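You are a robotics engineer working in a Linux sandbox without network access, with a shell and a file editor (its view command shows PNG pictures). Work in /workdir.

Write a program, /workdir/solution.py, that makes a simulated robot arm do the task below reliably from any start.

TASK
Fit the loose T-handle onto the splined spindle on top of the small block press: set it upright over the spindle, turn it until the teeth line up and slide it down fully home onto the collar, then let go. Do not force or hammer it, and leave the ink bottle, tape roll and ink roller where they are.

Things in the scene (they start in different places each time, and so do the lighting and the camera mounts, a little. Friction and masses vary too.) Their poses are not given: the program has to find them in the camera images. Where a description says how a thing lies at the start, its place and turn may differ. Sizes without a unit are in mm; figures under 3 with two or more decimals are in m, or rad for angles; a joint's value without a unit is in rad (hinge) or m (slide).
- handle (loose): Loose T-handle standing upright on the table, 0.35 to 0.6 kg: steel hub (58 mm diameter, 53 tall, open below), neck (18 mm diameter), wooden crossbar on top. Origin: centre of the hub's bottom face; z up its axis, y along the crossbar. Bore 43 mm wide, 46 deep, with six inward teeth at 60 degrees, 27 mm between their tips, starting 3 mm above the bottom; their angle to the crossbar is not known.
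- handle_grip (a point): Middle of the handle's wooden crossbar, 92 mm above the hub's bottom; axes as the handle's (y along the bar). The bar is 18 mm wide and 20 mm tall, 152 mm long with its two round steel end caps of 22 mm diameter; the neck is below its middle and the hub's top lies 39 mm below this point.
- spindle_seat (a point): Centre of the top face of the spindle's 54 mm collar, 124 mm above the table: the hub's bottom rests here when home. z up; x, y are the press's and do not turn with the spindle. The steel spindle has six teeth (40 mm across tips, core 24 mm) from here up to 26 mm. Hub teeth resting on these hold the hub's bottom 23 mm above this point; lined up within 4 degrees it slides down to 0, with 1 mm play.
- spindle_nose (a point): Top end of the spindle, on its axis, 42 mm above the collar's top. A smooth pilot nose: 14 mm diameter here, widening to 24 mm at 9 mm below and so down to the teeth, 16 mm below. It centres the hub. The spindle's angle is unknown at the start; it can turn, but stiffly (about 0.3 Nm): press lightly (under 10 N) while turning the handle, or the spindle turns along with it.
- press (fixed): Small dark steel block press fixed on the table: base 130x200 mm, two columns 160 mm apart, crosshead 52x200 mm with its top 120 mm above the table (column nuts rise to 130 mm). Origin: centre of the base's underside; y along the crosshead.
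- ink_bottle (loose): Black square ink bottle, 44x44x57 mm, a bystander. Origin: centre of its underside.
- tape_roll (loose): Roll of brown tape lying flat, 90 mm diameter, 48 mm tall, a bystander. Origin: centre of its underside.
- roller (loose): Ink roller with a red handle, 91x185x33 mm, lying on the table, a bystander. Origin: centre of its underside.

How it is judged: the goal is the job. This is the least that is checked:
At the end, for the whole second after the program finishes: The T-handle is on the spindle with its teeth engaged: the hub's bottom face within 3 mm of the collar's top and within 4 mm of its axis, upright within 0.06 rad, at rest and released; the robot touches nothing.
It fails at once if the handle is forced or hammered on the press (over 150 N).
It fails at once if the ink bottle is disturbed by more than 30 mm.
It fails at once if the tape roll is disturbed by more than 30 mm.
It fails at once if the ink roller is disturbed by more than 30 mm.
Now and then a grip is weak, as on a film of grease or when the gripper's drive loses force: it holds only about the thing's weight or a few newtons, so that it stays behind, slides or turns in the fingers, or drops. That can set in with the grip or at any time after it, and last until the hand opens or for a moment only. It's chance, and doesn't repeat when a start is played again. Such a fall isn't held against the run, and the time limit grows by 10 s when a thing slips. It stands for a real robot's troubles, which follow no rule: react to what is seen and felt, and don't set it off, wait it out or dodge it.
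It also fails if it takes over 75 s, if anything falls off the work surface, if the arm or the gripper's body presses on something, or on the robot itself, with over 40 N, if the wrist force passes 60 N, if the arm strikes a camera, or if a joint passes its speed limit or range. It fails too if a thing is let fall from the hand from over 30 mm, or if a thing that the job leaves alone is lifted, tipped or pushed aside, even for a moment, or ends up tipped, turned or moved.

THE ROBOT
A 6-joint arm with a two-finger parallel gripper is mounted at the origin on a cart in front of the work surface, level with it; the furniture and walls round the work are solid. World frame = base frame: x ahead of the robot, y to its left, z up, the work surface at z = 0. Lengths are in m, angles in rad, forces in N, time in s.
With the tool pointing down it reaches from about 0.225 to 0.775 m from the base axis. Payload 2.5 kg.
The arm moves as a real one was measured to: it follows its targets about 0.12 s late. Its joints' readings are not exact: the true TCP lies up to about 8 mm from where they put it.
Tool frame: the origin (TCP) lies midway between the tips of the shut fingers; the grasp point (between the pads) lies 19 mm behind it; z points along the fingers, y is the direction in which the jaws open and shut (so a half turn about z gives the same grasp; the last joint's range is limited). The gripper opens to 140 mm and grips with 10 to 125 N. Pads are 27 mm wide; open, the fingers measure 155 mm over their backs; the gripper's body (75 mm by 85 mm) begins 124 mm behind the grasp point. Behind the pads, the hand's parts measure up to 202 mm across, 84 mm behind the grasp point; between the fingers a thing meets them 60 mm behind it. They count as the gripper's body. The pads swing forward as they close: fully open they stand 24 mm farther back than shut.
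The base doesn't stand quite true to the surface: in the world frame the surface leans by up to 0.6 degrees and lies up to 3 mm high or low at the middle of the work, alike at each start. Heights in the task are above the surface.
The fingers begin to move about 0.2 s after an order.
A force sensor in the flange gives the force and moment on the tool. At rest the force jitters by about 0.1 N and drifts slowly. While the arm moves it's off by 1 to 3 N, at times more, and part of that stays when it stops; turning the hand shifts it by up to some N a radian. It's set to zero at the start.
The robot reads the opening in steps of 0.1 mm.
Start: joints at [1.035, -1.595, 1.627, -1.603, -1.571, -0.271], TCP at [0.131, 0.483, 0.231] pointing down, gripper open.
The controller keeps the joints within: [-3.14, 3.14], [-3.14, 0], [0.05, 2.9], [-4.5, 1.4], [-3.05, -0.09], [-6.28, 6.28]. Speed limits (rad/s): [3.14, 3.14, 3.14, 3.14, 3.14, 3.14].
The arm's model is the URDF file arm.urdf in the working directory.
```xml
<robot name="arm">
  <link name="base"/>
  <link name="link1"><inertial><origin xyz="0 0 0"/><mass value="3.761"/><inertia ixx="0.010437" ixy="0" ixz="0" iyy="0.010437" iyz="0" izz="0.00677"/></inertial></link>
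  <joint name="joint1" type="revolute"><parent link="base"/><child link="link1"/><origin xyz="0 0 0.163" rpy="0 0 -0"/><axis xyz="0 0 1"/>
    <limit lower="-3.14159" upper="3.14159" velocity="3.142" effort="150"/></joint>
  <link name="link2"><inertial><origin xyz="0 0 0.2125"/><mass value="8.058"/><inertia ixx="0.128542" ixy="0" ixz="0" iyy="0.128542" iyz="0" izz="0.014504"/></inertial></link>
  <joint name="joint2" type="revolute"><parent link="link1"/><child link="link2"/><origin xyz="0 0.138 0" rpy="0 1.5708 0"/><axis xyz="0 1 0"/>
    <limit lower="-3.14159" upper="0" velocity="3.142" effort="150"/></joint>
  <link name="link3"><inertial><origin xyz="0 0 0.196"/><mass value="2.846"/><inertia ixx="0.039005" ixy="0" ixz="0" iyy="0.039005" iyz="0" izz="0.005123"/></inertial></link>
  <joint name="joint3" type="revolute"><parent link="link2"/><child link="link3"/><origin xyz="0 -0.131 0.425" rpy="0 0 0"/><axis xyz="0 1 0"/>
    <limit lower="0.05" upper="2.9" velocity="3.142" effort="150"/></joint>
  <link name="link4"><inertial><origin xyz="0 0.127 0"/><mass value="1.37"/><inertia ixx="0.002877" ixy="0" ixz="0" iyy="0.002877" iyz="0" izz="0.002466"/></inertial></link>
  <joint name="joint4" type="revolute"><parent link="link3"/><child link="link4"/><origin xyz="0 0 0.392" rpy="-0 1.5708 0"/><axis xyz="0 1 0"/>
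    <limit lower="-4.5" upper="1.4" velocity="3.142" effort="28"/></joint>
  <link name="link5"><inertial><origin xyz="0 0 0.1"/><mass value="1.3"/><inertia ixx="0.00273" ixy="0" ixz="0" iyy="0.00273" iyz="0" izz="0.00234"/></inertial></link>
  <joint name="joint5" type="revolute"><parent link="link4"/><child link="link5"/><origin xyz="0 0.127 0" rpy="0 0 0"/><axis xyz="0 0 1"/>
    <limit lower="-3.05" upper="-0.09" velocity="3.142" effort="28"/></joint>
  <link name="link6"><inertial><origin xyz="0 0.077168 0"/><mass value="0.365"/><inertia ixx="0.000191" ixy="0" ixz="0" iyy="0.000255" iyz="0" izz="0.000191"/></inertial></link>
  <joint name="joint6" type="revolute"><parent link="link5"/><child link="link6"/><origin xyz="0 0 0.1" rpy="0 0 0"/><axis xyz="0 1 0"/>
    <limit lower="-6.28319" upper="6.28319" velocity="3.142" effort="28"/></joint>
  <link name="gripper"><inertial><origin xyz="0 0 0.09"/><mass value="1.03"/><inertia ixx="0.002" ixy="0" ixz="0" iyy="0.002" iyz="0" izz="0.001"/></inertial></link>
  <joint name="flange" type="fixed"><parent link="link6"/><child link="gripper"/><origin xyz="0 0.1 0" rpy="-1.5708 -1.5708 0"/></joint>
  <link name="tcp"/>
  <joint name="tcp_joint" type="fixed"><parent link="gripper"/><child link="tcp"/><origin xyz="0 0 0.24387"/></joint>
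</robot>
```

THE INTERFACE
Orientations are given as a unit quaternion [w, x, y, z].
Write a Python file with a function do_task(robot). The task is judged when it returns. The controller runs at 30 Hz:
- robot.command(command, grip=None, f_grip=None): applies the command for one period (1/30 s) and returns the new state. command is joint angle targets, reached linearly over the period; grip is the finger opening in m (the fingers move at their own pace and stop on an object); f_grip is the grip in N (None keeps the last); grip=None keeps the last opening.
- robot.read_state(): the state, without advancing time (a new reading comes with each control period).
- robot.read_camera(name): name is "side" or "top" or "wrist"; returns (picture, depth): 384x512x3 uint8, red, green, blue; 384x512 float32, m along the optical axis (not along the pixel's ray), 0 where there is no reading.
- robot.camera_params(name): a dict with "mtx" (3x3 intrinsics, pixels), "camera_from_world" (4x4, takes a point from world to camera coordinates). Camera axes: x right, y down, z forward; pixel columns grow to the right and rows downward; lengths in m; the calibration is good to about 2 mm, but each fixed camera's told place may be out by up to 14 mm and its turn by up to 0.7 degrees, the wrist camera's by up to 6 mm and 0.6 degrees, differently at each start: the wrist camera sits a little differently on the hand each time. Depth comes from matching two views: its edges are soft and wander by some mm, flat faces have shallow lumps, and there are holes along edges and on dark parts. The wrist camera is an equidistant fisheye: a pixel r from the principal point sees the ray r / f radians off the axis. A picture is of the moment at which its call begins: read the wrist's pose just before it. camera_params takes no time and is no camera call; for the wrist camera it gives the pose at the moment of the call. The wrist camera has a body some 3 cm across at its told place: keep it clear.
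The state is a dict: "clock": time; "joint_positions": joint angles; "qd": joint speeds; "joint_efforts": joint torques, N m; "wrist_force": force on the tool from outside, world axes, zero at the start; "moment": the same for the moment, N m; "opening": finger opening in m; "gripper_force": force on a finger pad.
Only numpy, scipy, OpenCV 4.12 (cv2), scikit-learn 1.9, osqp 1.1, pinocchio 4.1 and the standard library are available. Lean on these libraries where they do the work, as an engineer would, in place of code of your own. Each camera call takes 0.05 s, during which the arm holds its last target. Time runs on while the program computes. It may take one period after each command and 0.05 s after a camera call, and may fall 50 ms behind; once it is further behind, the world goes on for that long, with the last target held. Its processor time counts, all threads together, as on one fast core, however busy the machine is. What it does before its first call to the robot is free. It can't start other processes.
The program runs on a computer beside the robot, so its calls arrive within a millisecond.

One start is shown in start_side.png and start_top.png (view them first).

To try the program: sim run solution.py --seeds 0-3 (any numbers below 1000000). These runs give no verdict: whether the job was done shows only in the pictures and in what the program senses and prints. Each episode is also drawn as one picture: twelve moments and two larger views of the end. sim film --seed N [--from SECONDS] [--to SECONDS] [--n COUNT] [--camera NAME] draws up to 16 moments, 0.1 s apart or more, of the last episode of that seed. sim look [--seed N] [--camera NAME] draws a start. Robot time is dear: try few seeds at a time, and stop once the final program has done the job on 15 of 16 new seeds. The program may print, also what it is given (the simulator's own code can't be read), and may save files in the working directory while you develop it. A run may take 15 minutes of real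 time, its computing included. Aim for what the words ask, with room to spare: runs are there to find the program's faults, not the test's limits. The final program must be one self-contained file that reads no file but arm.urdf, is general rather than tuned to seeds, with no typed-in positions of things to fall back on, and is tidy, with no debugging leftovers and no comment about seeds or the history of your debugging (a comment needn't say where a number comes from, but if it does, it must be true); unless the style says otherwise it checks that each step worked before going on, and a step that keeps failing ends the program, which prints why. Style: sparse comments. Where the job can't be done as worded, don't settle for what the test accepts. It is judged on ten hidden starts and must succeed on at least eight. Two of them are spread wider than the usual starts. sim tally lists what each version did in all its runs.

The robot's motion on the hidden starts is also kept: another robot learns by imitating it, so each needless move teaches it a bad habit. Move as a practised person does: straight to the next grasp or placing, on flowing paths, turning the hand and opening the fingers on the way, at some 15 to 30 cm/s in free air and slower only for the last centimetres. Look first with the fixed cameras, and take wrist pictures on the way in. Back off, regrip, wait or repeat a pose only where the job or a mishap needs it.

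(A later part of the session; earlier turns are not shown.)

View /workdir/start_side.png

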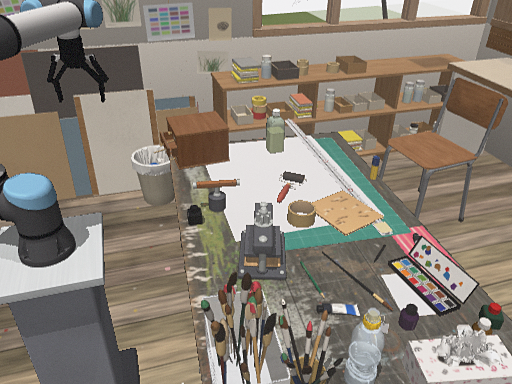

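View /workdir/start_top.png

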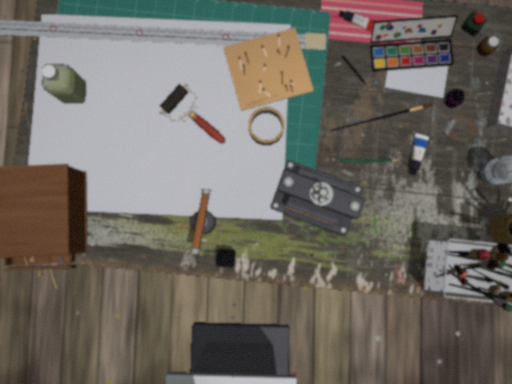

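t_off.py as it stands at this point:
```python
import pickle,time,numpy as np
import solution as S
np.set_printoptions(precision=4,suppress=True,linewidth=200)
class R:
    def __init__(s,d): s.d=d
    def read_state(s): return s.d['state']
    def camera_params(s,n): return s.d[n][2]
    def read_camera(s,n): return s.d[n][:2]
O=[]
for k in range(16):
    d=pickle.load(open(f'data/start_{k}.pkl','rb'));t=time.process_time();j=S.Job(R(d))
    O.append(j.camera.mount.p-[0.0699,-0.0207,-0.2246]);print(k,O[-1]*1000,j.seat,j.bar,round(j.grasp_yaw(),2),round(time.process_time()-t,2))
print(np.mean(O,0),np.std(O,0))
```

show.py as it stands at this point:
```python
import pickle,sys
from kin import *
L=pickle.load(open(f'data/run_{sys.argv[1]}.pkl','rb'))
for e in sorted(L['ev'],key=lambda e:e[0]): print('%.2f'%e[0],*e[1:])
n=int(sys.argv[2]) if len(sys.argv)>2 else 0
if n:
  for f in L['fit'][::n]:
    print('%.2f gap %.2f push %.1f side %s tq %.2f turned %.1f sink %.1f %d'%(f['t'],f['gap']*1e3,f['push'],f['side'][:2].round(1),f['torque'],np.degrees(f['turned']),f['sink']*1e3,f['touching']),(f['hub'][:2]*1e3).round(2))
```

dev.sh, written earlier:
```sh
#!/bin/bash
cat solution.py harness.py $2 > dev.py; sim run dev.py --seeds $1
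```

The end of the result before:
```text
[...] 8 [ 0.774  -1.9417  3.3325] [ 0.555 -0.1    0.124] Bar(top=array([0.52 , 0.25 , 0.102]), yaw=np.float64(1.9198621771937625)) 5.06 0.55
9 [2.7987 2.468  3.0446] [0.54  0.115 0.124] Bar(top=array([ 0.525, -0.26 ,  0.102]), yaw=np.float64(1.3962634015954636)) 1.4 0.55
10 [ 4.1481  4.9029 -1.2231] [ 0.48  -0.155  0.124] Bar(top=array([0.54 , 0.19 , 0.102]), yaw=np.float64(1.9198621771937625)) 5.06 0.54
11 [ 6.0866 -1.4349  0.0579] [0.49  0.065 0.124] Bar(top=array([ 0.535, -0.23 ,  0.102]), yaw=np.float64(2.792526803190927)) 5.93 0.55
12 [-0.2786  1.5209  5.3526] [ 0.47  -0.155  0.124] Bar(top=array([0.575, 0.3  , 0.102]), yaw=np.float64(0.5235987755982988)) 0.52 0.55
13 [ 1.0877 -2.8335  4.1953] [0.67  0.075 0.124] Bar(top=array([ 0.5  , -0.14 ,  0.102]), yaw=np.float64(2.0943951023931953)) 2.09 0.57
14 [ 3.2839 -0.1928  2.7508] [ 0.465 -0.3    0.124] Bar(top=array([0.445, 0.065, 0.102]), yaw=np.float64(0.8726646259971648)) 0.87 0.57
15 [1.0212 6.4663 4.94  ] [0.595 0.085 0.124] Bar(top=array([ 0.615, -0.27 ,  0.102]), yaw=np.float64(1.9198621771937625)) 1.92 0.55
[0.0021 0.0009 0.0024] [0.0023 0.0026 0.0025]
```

```bash
cd /workdir; OPENBLAS_NUM_THREADS=1 python3 t_off.py | head -3;  OPENBLAS_NUM_THREADS=1 python3 -m cProfile -s tottime t_off.py | sed -n 18,36p; ./dev.sh 2-3
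```

```text
0 [3.5786 4.8035 2.0084] [ 0.53  -0.21   0.124] Bar(top=array([0.45 , 0.245, 0.102]), yaw=np.float64(0.17453292519943295)) 0.17 0.37
1 [ 4.4085 -0.4578  3.4205] [0.605 0.165 0.124] Bar(top=array([ 0.535, -0.045,  0.102]), yaw=np.float64(1.9198621771937625)) 1.92 0.38
2 [ 5.7872 -0.3694  1.0137] [0.545 0.18  0.124] Bar(top=array([ 0.46 , -0.275,  0.102]), yaw=np.float64(2.0943951023931953)) 2.09 0.36
         647748 function calls (630609 primitive calls) in 5.857 seconds

   Ordered by: internal time

   ncalls  tottime  percall  cumtime  percall filename:lineno(function)
     1152    3.985    0.003    3.985    0.003 {filter2D}
       16    0.287    0.018    0.583    0.036 solution.py:224(height_map)
       32    0.174    0.005    0.336    0.011 solution.py:207(rays)
       16    0.134    0.008    0.136    0.009 solution.py:297(shoot)
    93/89    0.104    0.001    0.109    0.001 {built-in method _imp.create_dynamic}
       32    0.102    0.003    4.165    0.130 solution.py:240(find_ridge)
       16    0.092    0.006    0.122    0.008 solution.py:215(raster)
       32    0.069    0.002    0.069    0.002 _shape_base_impl.py:676(dstack)
     2876    0.055    0.000    0.055    0.000 {method 'reduce' of 'numpy.ufunc' objects}
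      512    0.047    0.000    0.047    0.000 {built-in method marshal.loads}
      839    0.036    0.000    0.036    0.000 {method 'astype' of 'numpy.ndarray' objects}
       64    0.035    0.001    0.051    0.001 _index_tricks_impl.py:147(__getitem__)
       16    0.031    0.002    0.437    0.027 solution.py:259(__init__)
       16    0.023    0.001    0.023    0.001 {built-in method _pickle.load}
seed 2: ran (15.84 s, 0.11 s of it while the program computed)
  peaks (forces smoothed over 0.04 s; joint_speed as a share of its limit): {'wrist_N': 5.76, 'joint_speed': 0.43}
  printed:
    final [ 0.0707  1.7501 -1.327 ]
    data/run_7645705910.pkl end 14.5 | pick@0.2 carry@4.9 fit@7.8 let_go@13.2
seed 3: ran (14.47 s, 0.14 s of it while the program computed)
  peaks (forces smoothed over 0.04 s; joint_speed as a share of its limit): {'wrist_N': 6.48, 'joint_speed': 0.28}
  printed:
    final [ 1.3121  2.479  -1.336 ]
    data/run_7641708147.pkl end 13.2 | pick@0.2 carry@4.9 fit@7.2 let_go@11.8
seed 2 drawn, picture: /workdir/pics/film_20_2.png
seed 3 drawn, picture: /workdir/pics/film_20_3.png
2 run
```

```bash
cd /workdir; python3 show.py 7645705910 2;  python3 show.py 7641708147 2
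```

View /workdir/pics/film_20_2.png

```text
0.21 pick until 4.92
3.33 find_bar None
3.64 find_bar Bar(top=array([ 0.4515, -0.2761,  0.0977]), yaw=np.float64(1.999142919295233))
4.92 held_handle (array([-0.0022,  0.    ,  0.0659]), np.float64(-0.0036428546441728276))
4.92 carry until 7.76
6.81 find_seat array([0.531 , 0.1771, 0.1186])
6.81 held_handle (array([-0.0022,  0.    ,  0.0659]), np.float64(-0.004276355986946801))
7.03 find_seat array([0.5313, 0.1778, 0.1181])
7.03 held_handle (array([-0.0023,  0.    ,  0.0659]), np.float64(-0.003286748297532724))
7.76 fit until 13.16
13.16 let_go until 14.54
14.54 find_bar Bar(top=array([0.5313, 0.1793, 0.2189]), yaw=np.float64(2.2420389334982858))
7.76 gap 55.85 push 0.0 side [-0.  0.] tq 0.00 turned 0.0 sink 25.0 0 [530.52 176.11]
7.83 gap 53.55 push 0.2 side [-0.  -0.1] tq 0.00 turned 0.0 sink 24.8 0 [530.67 177.07]
7.89 gap 51.85 push 0.3 side [-0.  -0.1] tq -0.00 turned 0.0 sink 24.6 0 [530.79 177.4 ]
7.96 gap 50.21 push 0.5 side [-0.  -0.1] tq 0.00 turned 0.0 sink 24.7 0 [530.83 177.49]
8.03 gap 48.57 push 0.2 side [-0. -0.] tq -0.00 turned 0.0 sink 24.9 0 [530.85 177.52]
8.09 gap 46.93 push 0.6 side [ 0. -0.] tq 0.00 turned 0.0 sink 24.9 0 [530.86 177.53]
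8.16 gap 45.28 push 0.3 side [ 0. -0.] tq 0.01 turned 0.0 sink 24.9 0 [530.86 177.54]
8.22 gap 43.62 push -0.3 side [-0.  -0.1] tq 0.00 turned 0.0 sink 24.8 0 [530.86 177.53]
8.29 gap 41.97 push -0.4 side [-0.  -0.1] tq 0.01 turned 0.0 sink 24.8 0 [530.86 177.54]
8.36 gap 40.31 push -0.4 side [-0. -0.] tq 0.00 turned 0.0 sink 24.9 0 [530.85 177.54]
8.43 gap 38.66 push -0.1 side [-0. -0.] tq 0.00 turned 0.0 sink 24.8 0 [530.86 177.54]
8.49 gap 37.00 push -0.4 side [-0. -0.] tq 0.00 turned 0.0 sink 24.8 0 [530.85 177.54]
8.56 gap 35.34 push -0.5 side [-0. -0.] tq -0.00 turned 0.0 sink 24.9 0 [530.85 177.54]
8.62 gap 33.68 push -0.3 side [-0. -0.] tq 0.00 turned 0.0 sink 21.6 0 [530.85 177.53]
8.69 gap 32.05 push -0.4 side [-0. -0.] tq 0.00 turned 0.0 sink 17.6 0 [530.84 177.53]
8.76 gap 30.55 push -0.8 side [-0. -0.] tq 0.00 turned 0.0 sink 13.8 0 [530.83 177.53]
8.82 gap 29.28 push -0.3 side [-0. -0.] tq -0.00 turned 0.0 sink 10.6 0 [530.82 177.54]
8.89 gap 28.25 push -0.1 side [-0. -0.] tq -0.00 turned 0.0 sink 8.1 0 [530.82 177.53]
8.96 gap 27.44 push -0.4 side [-0. -0.] tq 0.00 turned 0.0 sink 6.1 0 [530.82 177.53]
9.03 gap 26.81 push -0.3 side [-0. -0.] tq -0.00 turned 0.0 sink 5.0 0 [530.82 177.53]
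9.09 gap 26.34 push -0.1 side [-0. -0.] tq 0.00 turned 0.0 sink 5.0 0 [530.82 177.53]
9.16 gap 25.96 push -0.4 side [-0. -0.] tq 0.01 turned 0.0 sink 5.0 0 [530.84 177.53]
9.22 gap 25.61 push -0.7 side [-0.  -0.1] tq 0.00 turned 0.0 sink 5.0 0 [530.84 177.53]
9.29 gap 25.28 push -0.5 side [-0. -0.] tq 0.00 turned 0.0 sink 5.0 0 [530.84 177.54]
9.36 gap 24.95 push -0.1 side [-0.  -0.1] tq 0.00 turned 0.0 sink 5.0 0 [530.84 177.53]
9.43 gap 24.61 push 0.0 side [-0. -0.] tq 0.01 turned 0.0 sink 5.0 0 [530.84 177.53]
9.49 gap 24.28 push 0.1 side [ 0. -0.] tq 0.00 turned 0.0 sink 5.0 0 [530.84 177.53]
9.56 gap 23.95 push 0.0 side [ 0. -0.] tq -0.00 turned 0.0 sink 5.0 0 [530.84 177.53]
9.62 gap 23.62 push 0.3 side [ 0. -0.] tq 0.00 turned 0.0 sink 5.0 0 [530.84 177.53]
9.69 gap 23.28 push 0.2 side [ 0. -0.] tq -0.00 turned 0.0 sink 5.0 0 [530.84 177.53]
9.76 gap 22.95 push 0.1 side [ 0. -0.] tq 0.01 turned 0.0 sink 5.0 0 [530.84 177.53]
9.82 gap 22.63 push 0.8 side [-0.1 -0. ] tq 0.01 turned 0.0 sink 4.9 0 [530.84 177.53]
9.89 gap 22.49 push 3.6 side [-1. -0.] tq -0.00 turned 0.5 sink 0.4 1 [530.94 177.57]
9.96 gap 22.52 push 3.6 side [-1.1 -0. ] tq -0.01 turned 1.6 sink 0.4 1 [530.97 177.57]
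10.03 gap 22.52 push 3.5 side [-0.6  0. ] tq -0.01 turned 3.2 sink 0.5 1 [530.97 177.56]
10.09 gap 22.51 push 3.2 side [-0.5  0. ] tq -0.01 turned 5.0 sink 0.7 1 [530.97 177.56]
10.16 gap 22.48 push 2.9 side [-0.6 -0.1] tq -0.01 turned 6.7 sink 0.8 1 [530.95 177.54]
10.22 gap 22.45 push 2.9 side [-0.6 -0.2] tq -0.00 turned 8.4 sink 0.8 1 [530.95 177.51]
10.29 gap 22.39 push 2.5 side [-0.6 -0.3] tq -0.01 turned 10.1 sink 1.0 1 [530.94 177.51]
10.36 gap 22.32 push 2.3 side [-0.4 -0.4] tq -0.00 turned 11.8 sink 1.1 1 [530.93 177.5 ]
10.43 gap 22.22 push 1.8 side [-0.3 -0.4] tq 0.00 turned 13.6 sink 1.3 1 [530.91 177.51]
10.49 gap 22.08 push 0.6 side [ 0.1 -0.3] tq -0.00 turned 14.4 sink 4.8 0 [530.88 177.49]
10.56 gap 21.92 push 0.0 side [ 0.6 -0. ] tq 0.01 turned 14.4 sink 4.6 0 [530.89 177.52]
10.62 gap 21.71 push 0.0 side [0.8 0.2] tq -0.00 turned 14.4 sink 4.5 0 [530.91 177.55]
10.69 gap 21.44 push 0.3 side [1.1 0.3] tq 0.00 turned 14.4 sink 4.3 0 [530.95 177.57]
10.76 gap 21.16 push -0.1 side [1.3 0.4] tq -0.01 turned 14.4 sink 4.2 0 [530.98 177.58]
10.82 gap 20.88 push -0.0 side [1.3 0.5] tq -0.01 turned 14.4 sink 7.5 0 [531.01 177.6 ]
10.89 gap 20.59 push 0.3 side [1.3 0.5] tq -0.01 turned 14.4 sink 14.1 0 [531.05 177.61]
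10.96 gap 20.14 push 0.1 side [1.3 0.5] tq -0.01 turned 14.4 sink 20.8 0 [531.1  177.62]
11.03 gap 19.34 push 0.4 side [1.2 0.5] tq -0.01 turned 14.4 sink 20.9 0 [531.13 177.65]
11.09 gap 18.20 push 0.3 side [1.2 0.5] tq -0.01 turned 14.4 sink 21.0 0 [531.17 177.67]
11.16 gap 16.88 push 0.4 side [1.2 0.5] tq -0.00 turned 14.4 sink 21.0 0 [531.18 177.68]
11.22 gap 15.50 push 0.5 side [1.1 0.5] tq -0.01 turned 14.4 sink 21.2 0 [531.2  177.69]
11.29 gap 14.11 push 0.6 side [1.  0.4] tq 0.00 turned 14.4 sink 21.6 0 [531.22 177.69]
11.36 gap 12.68 push 0.1 side [0.9 0.4] tq -0.00 turned 14.4 sink 22.0 0 [531.23 177.7 ]
11.43 gap 11.25 push 0.2 side [0.8 0.3] tq 0.00 turned 14.4 sink 20.8 0 [531.23 177.7 ]
11.49 gap 9.79 push -0.2 side [0.6 0.2] tq 0.00 turned 14.4 sink 17.8 0 [531.24 177.69]
11.56 gap 8.38 push -0.3 side [0.6 0.2] tq -0.00 turned 14.4 sink 14.7 0 [531.23 177.69]
11.62 gap 7.13 push -0.5 side [0.5 0.2] tq 0.01 turned 14.4 sink 11.9 0 [531.22 177.69]
11.69 gap 6.06 push -0.1 side [0.5 0.2] tq -0.00 turned 14.4 sink 9.5 0 [531.21 177.7 ]
11.76 gap 5.18 push 0.2 side [0.5 0.2] tq -0.00 turned 14.4 sink 7.4 0 [531.21 177.69]
11.82 gap 4.46 push 0.4 side [0.5 0.2] tq -0.00 turned 14.4 sink 5.8 0 [531.21 177.69]
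11.89 gap 3.90 push 0.0 side [0.4 0.2] tq 0.00 turned 14.4 sink 4.7 0 [531.21 177.69]
11.96 gap 3.46 push 0.4 side [0.4 0.1] tq 0.00 turned 14.4 sink 4.7 0 [531.21 177.69]
12.03 gap 3.09 push 0.2 side [0.4 0.1] tq -0.00 turned 14.4 sink 4.7 0 [531.2  177.69]
12.09 gap 2.76 push 0.0 side [0.3 0.1] tq -0.01 turned 14.4 sink 4.8 0 [531.2  177.69]
12.16 gap 2.45 push -0.2 side [0.3 0.1] tq 0.00 turned 14.4 sink 4.8 0 [531.21 177.68]
12.22 gap 2.13 push -0.3 side [0.3 0.1] tq -0.00 turned 14.4 sink 4.8 0 [531.21 177.68]
12.29 gap 1.81 push -0.3 side [0.3 0.1] tq 0.00 turned 14.4 sink 4.8 0 [531.2  177.68]
12.36 gap 1.48 push -0.1 side [0.3 0.1] tq 0.00 turned 14.4 sink 4.8 0 [531.2  177.68]
12.43 gap 1.17 push -0.2 side [0.3 0.1] tq -0.00 turned 14.4 sink 4.8 0 [531.2  177.68]
12.49 gap 0.85 push -0.2 side [0.3 0.1] tq 0.00 turned 14.4 sink 4.8 0 [531.2  177.68]
12.56 gap 0.52 push -0.1 side [0.3 0.1] tq 0.00 turned 14.4 sink 4.8 0 [531.2  177.68]
12.62 gap 0.20 push -0.1 side [0.3 0.1] tq 0.00 turned 14.4 sink 4.8 0 [531.2  177.68]
12.69 gap -0.12 push 0.1 side [0.3 0.1] tq 0.00 turned 14.4 sink 4.8 0 [531.19 177.69]
12.76 gap -0.36 push 2.3 side [-0.1  0.2] tq -0.00 turned 14.4 sink 2.9 1 [531.27 177.71]
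12.82 gap -0.40 push 4.6 side [-0.8  0.2] tq -0.01 turned 14.4 sink 1.7 1 [531.36 177.75]
12.89 gap -0.39 push 4.8 side [-0.9  0.2] tq -0.01 turned 14.4 sink 1.6 1 [531.37 177.74]
12.96 gap -0.41 push 5.3 side [-1.1  0.1] tq -0.02 turned 14.4 sink 1.4 1 [531.38 177.75]
13.03 gap -0.42 push 6.4 side [-1.3  0.2] tq -0.02 turned 14.4 sink 0.8 1 [531.41 177.76]
13.09 gap -0.45 push 6.9 side [-1.4  0.2] tq -0.02 turned 14.4 sink 0.5 1 [531.42 177.78]
13.16 gap -0.45 push 7.3 side [-1.5  0.2] tq -0.02 turned 14.4 sink 0.3 1 [531.43 177.78]
0.24 pick until 4.94
3.23 find_bar None
3.54 find_bar Bar(top=array([ 0.4575, -0.1683,  0.0985]), yaw=np.float64(0.7978230174582901))
3.86 find_bar Bar(top=array([ 0.4579, -0.1685,  0.0988]), yaw=np.float64(0.8034584582812198))
4.94 held_handle (array([-0.0022,  0.    ,  0.0663]), np.float64(0.013790343411417922))
4.94 carry until 7.16
6.16 find_seat array([0.529 , 0.1043, 0.1204])
6.16 held_handle (array([-0.002 ,  0.    ,  0.0664]), np.float64(0.011870545615190324))
6.38 find_seat array([0.53  , 0.1059, 0.12  ])
6.38 held_handle (array([-0.0023,  0.    ,  0.0663]), np.float64(0.014792772160685537))
6.59 find_seat array([0.5299, 0.1063, 0.1199])
6.59 held_handle (array([-0.0028,  0.    ,  0.0663]), np.float64(0.013228678653714151))
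7.16 fit until 11.79
11.79 let_go until 13.18
13.18 find_bar Bar(top=array([0.5311, 0.1084, 0.2206]), yaw=np.float64(0.8062501777381895))
7.16 gap 57.00 push 0.0 side [-0.  0.] tq 0.00 turned 0.0 sink 25.0 0 [528.94 104.39]
7.22 gap 54.18 push -0.0 side [-0.  -0.1] tq 0.00 turned 0.0 sink 24.8 0 [529.15 105.38]
7.29 gap 52.24 push 0.1 side [-0.  -0.1] tq 0.00 turned 0.0 sink 24.6 0 [529.33 105.72]
7.36 gap 50.47 push -0.0 side [-0.  -0.1] tq 0.00 turned 0.0 sink 24.6 0 [529.36 105.82]
7.42 gap 48.79 push 0.2 side [-0.  -0.1] tq -0.00 turned 0.0 sink 24.8 0 [529.38 105.86]
7.49 gap 47.15 push 0.1 side [-0. -0.] tq 0.00 turned 0.0 sink 24.9 0 [529.39 105.86]
7.56 gap 45.50 push 0.1 side [-0. -0.] tq 0.00 turned 0.0 sink 24.9 0 [529.39 105.86]
7.62 gap 43.84 push 0.1 side [ 0. -0.] tq -0.00 turned 0.0 sink 24.9 0 [529.39 105.86]
7.69 gap 42.18 push 0.3 side [-0. -0.] tq 0.00 turned 0.0 sink 24.9 0 [529.39 105.86]
7.76 gap 40.53 push 0.4 side [-0. -0.] tq 0.00 turned 0.0 sink 24.9 0 [529.39 105.86]
7.83 gap 38.88 push 0.4 side [-0. -0.] tq 0.00 turned 0.0 sink 24.9 0 [529.4  105.86]
7.89 gap 37.21 push 0.4 side [-0. -0.] tq 0.00 turned 0.0 sink 24.9 0 [529.39 105.86]
7.96 gap 35.55 push 0.5 side [ 0. -0.] tq 0.00 turned 0.0 sink 24.9 0 [529.38 105.86]
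8.03 gap 33.89 push 1.0 side [ 0. -0.] tq 0.01 turned 0.0 sink 22.2 0 [529.39 105.86]
8.09 gap 32.25 push 0.6 side [ 0. -0.] tq 0.01 turned 0.0 sink 18.1 0 [529.39 105.86]
8.16 gap 30.73 push -0.0 side [-0. -0.] tq 0.00 turned 0.0 sink 14.3 0 [529.37 105.86]
8.22 gap 29.43 push -0.1 side [ 0. -0.] tq -0.00 turned 0.0 sink 11.0 0 [529.36 105.86]
8.29 gap 28.36 push 0.2 side [-0. -0.] tq 0.00 turned 0.0 sink 8.4 0 [529.35 105.86]
8.36 gap 27.53 push 0.2 side [-0. -0.] tq 0.00 turned 0.0 sink 6.3 0 [529.36 105.86]
8.43 gap 26.88 push 0.5 side [-0. -0.] tq -0.00 turned 0.0 sink 5.0 0 [529.36 105.86]
8.49 gap 26.38 push 0.1 side [-0. -0.] tq 0.00 turned 0.0 sink 5.0 0 [529.36 105.86]
8.56 gap 25.99 push -0.2 side [-0. -0.] tq -0.00 turned 0.0 sink 5.0 0 [529.37 105.87]
8.62 gap 25.65 push -0.2 side [-0. -0.] tq 0.00 turned 0.0 sink 5.0 0 [529.37 105.86]
8.69 gap 25.31 push 0.1 side [-0. -0.] tq -0.00 turned 0.0 sink 5.0 0 [529.38 105.86]
8.76 gap 24.98 push 0.2 side [-0. -0.] tq 0.00 turned 0.0 sink 5.0 0 [529.38 105.86]
8.82 gap 24.64 push 0.1 side [ 0. -0.] tq 0.01 turned 0.0 sink 5.0 0 [529.37 105.86]
8.89 gap 24.31 push -0.0 side [-0. -0.] tq 0.01 turned 0.0 sink 5.0 0 [529.38 105.85]
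8.96 gap 23.98 push 0.2 side [-0. -0.] tq 0.01 turned 0.0 sink 5.0 0 [529.37 105.86]
9.03 gap 23.64 push 0.1 side [-0. -0.] tq 0.00 turned 0.0 sink 5.0 0 [529.38 105.86]
9.09 gap 23.31 push 0.2 side [-0. -0.] tq 0.00 turned 0.0 sink 5.0 0 [529.37 105.86]
9.16 gap 22.98 push 0.3 side [-0. -0.] tq 0.00 turned 0.0 sink 5.0 0 [529.38 105.87]
9.22 gap 22.65 push 0.2 side [-0. -0.] tq 0.00 turned 0.0 sink 5.0 0 [529.37 105.86]
9.29 gap 22.32 push 0.5 side [-0. -0.] tq 0.00 turned 0.0 sink 5.0 0 [529.38 105.86]
9.36 gap 21.99 push 0.5 side [-0. -0.] tq 0.00 turned 0.0 sink 5.0 0 [529.38 105.86]
9.43 gap 21.66 push 0.3 side [-0. -0.] tq 0.01 turned 0.0 sink 5.0 0 [529.38 105.85]
9.49 gap 21.32 push 0.3 side [-0. -0.] tq 0.00 turned 0.0 sink 5.0 0 [529.37 105.86]
9.56 gap 20.99 push 0.6 side [-0. -0.] tq 0.00 turned 0.0 sink 8.3 0 [529.38 105.86]
9.62 gap 20.65 push 0.5 side [-0. -0.] tq 0.00 turned 0.0 sink 15.0 0 [529.38 105.86]
9.69 gap 20.14 push 0.6 side [-0. -0.] tq 0.01 turned 0.0 sink 21.7 0 [529.4  105.86]
9.76 gap 19.29 push 0.9 side [-0. -0.] tq 0.00 turned 0.0 sink 24.9 0 [529.41 105.86]
9.82 gap 18.05 push 0.5 side [-0. -0.] tq 0.00 turned 0.0 sink 25.0 0 [529.41 105.86]
9.89 gap 16.52 push 0.6 side [ 0. -0.] tq -0.00 turned 0.0 sink 25.0 0 [529.39 105.86]
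9.96 gap 14.89 push 0.6 side [ 0. -0.] tq 0.00 turned 0.0 sink 24.9 0 [529.38 105.86]
10.03 gap 13.25 push 0.3 side [ 0. -0.] tq 0.00 turned 0.0 sink 25.0 0 [529.37 105.86]
10.09 gap 11.59 push 0.3 side [-0. -0.] tq 0.00 turned 0.0 sink 23.9 0 [529.37 105.87]
10.16 gap 9.93 push 0.3 side [ 0. -0.] tq 0.00 turned 0.0 sink 19.7 0 [529.36 105.86]
10.22 gap 8.34 push 0.4 side [-0.  -0.1] tq -0.00 turned 0.0 sink 15.8 0 [529.36 105.86]
10.29 gap 6.94 push 0.4 side [-0. -0.] tq -0.00 turned 0.0 sink 12.3 0 [529.34 105.86]
10.36 gap 5.78 push 0.1 side [-0.  -0.1] tq -0.00 turned 0.0 sink 9.4 0 [529.34 105.86]
10.43 gap 4.85 push -0.0 side [-0.  -0.1] tq 0.00 turned 0.0 sink 7.1 0 [529.34 105.86]
10.49 gap 4.13 push 0.6 side [-0.1 -0.1] tq 0.00 turned 0.0 sink 5.3 0 [529.33 105.85]
10.56 gap 3.58 push 0.3 side [-0.1 -0.1] tq 0.01 turned 0.0 sink 4.9 0 [529.33 105.86]
10.62 gap 3.16 push -0.1 side [-0.1 -0.1] tq 0.00 turned 0.0 sink 4.9 0 [529.34 105.85]
10.69 gap 2.80 push 0.3 side [-0.1 -0.1] tq 0.01 turned 0.0 sink 4.9 0 [529.34 105.85]
10.76 gap 2.46 push -0.1 side [-0.2 -0.1] tq 0.00 turned 0.0 sink 4.9 0 [529.33 105.85]
10.82 gap 2.13 push 0.3 side [-0.2 -0.1] tq 0.00 turned 0.0 sink 4.9 0 [529.33 105.85]
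10.89 gap 1.80 push 0.3 side [-0.2 -0.1] tq 0.00 turned 0.0 sink 4.9 0 [529.33 105.85]
10.96 gap 1.48 push 0.6 side [-0.2 -0.1] tq 0.00 turned 0.0 sink 4.8 0 [529.34 105.85]
11.03 gap 1.16 push 0.4 side [-0.2 -0.1] tq 0.00 turned 0.0 sink 4.8 0 [529.33 105.85]
11.09 gap 0.83 push 0.3 side [-0.3 -0.1] tq 0.00 turned 0.0 sink 4.8 0 [529.33 105.85]
11.16 gap 0.50 push 0.3 side [-0.3 -0.1] tq 0.00 turned 0.0 sink 4.8 0 [529.33 105.85]
11.22 gap 0.19 push 0.5 side [-0.3 -0.2] tq 0.00 turned 0.0 sink 4.8 0 [529.32 105.84]
11.29 gap -0.14 push 0.4 side [-0.3 -0.2] tq 0.00 turned 0.0 sink 4.8 0 [529.32 105.85]
11.36 gap -0.45 push 0.0 side [-0.3 -0.2] tq 0.01 turned 0.0 sink 4.8 0 [529.32 105.84]
11.43 gap -0.59 push 3.5 side [-0.9 -0. ] tq 0.00 turned 0.0 sink 2.3 1 [529.47 105.85]
11.49 gap -0.60 push 4.4 side [-1.3 -0. ] tq 0.01 turned 0.0 sink 1.8 1 [529.49 105.86]
11.56 gap -0.61 push 4.5 side [-1.4  0. ] tq 0.01 turned 0.0 sink 1.7 1 [529.51 105.86]
11.62 gap -0.63 push 5.5 side [-1.5  0. ] tq 0.01 turned 0.0 sink 1.2 1 [529.53 105.85]
11.69 gap -0.65 push 6.6 side [-1.6  0. ] tq 0.01 turned 0.0 sink 0.7 1 [529.55 105.85]
11.76 gap -0.66 push 7.4 side [-1.6  0. ] tq 0.01 turned 0.0 sink 0.3 1 [529.57 105.85]
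```

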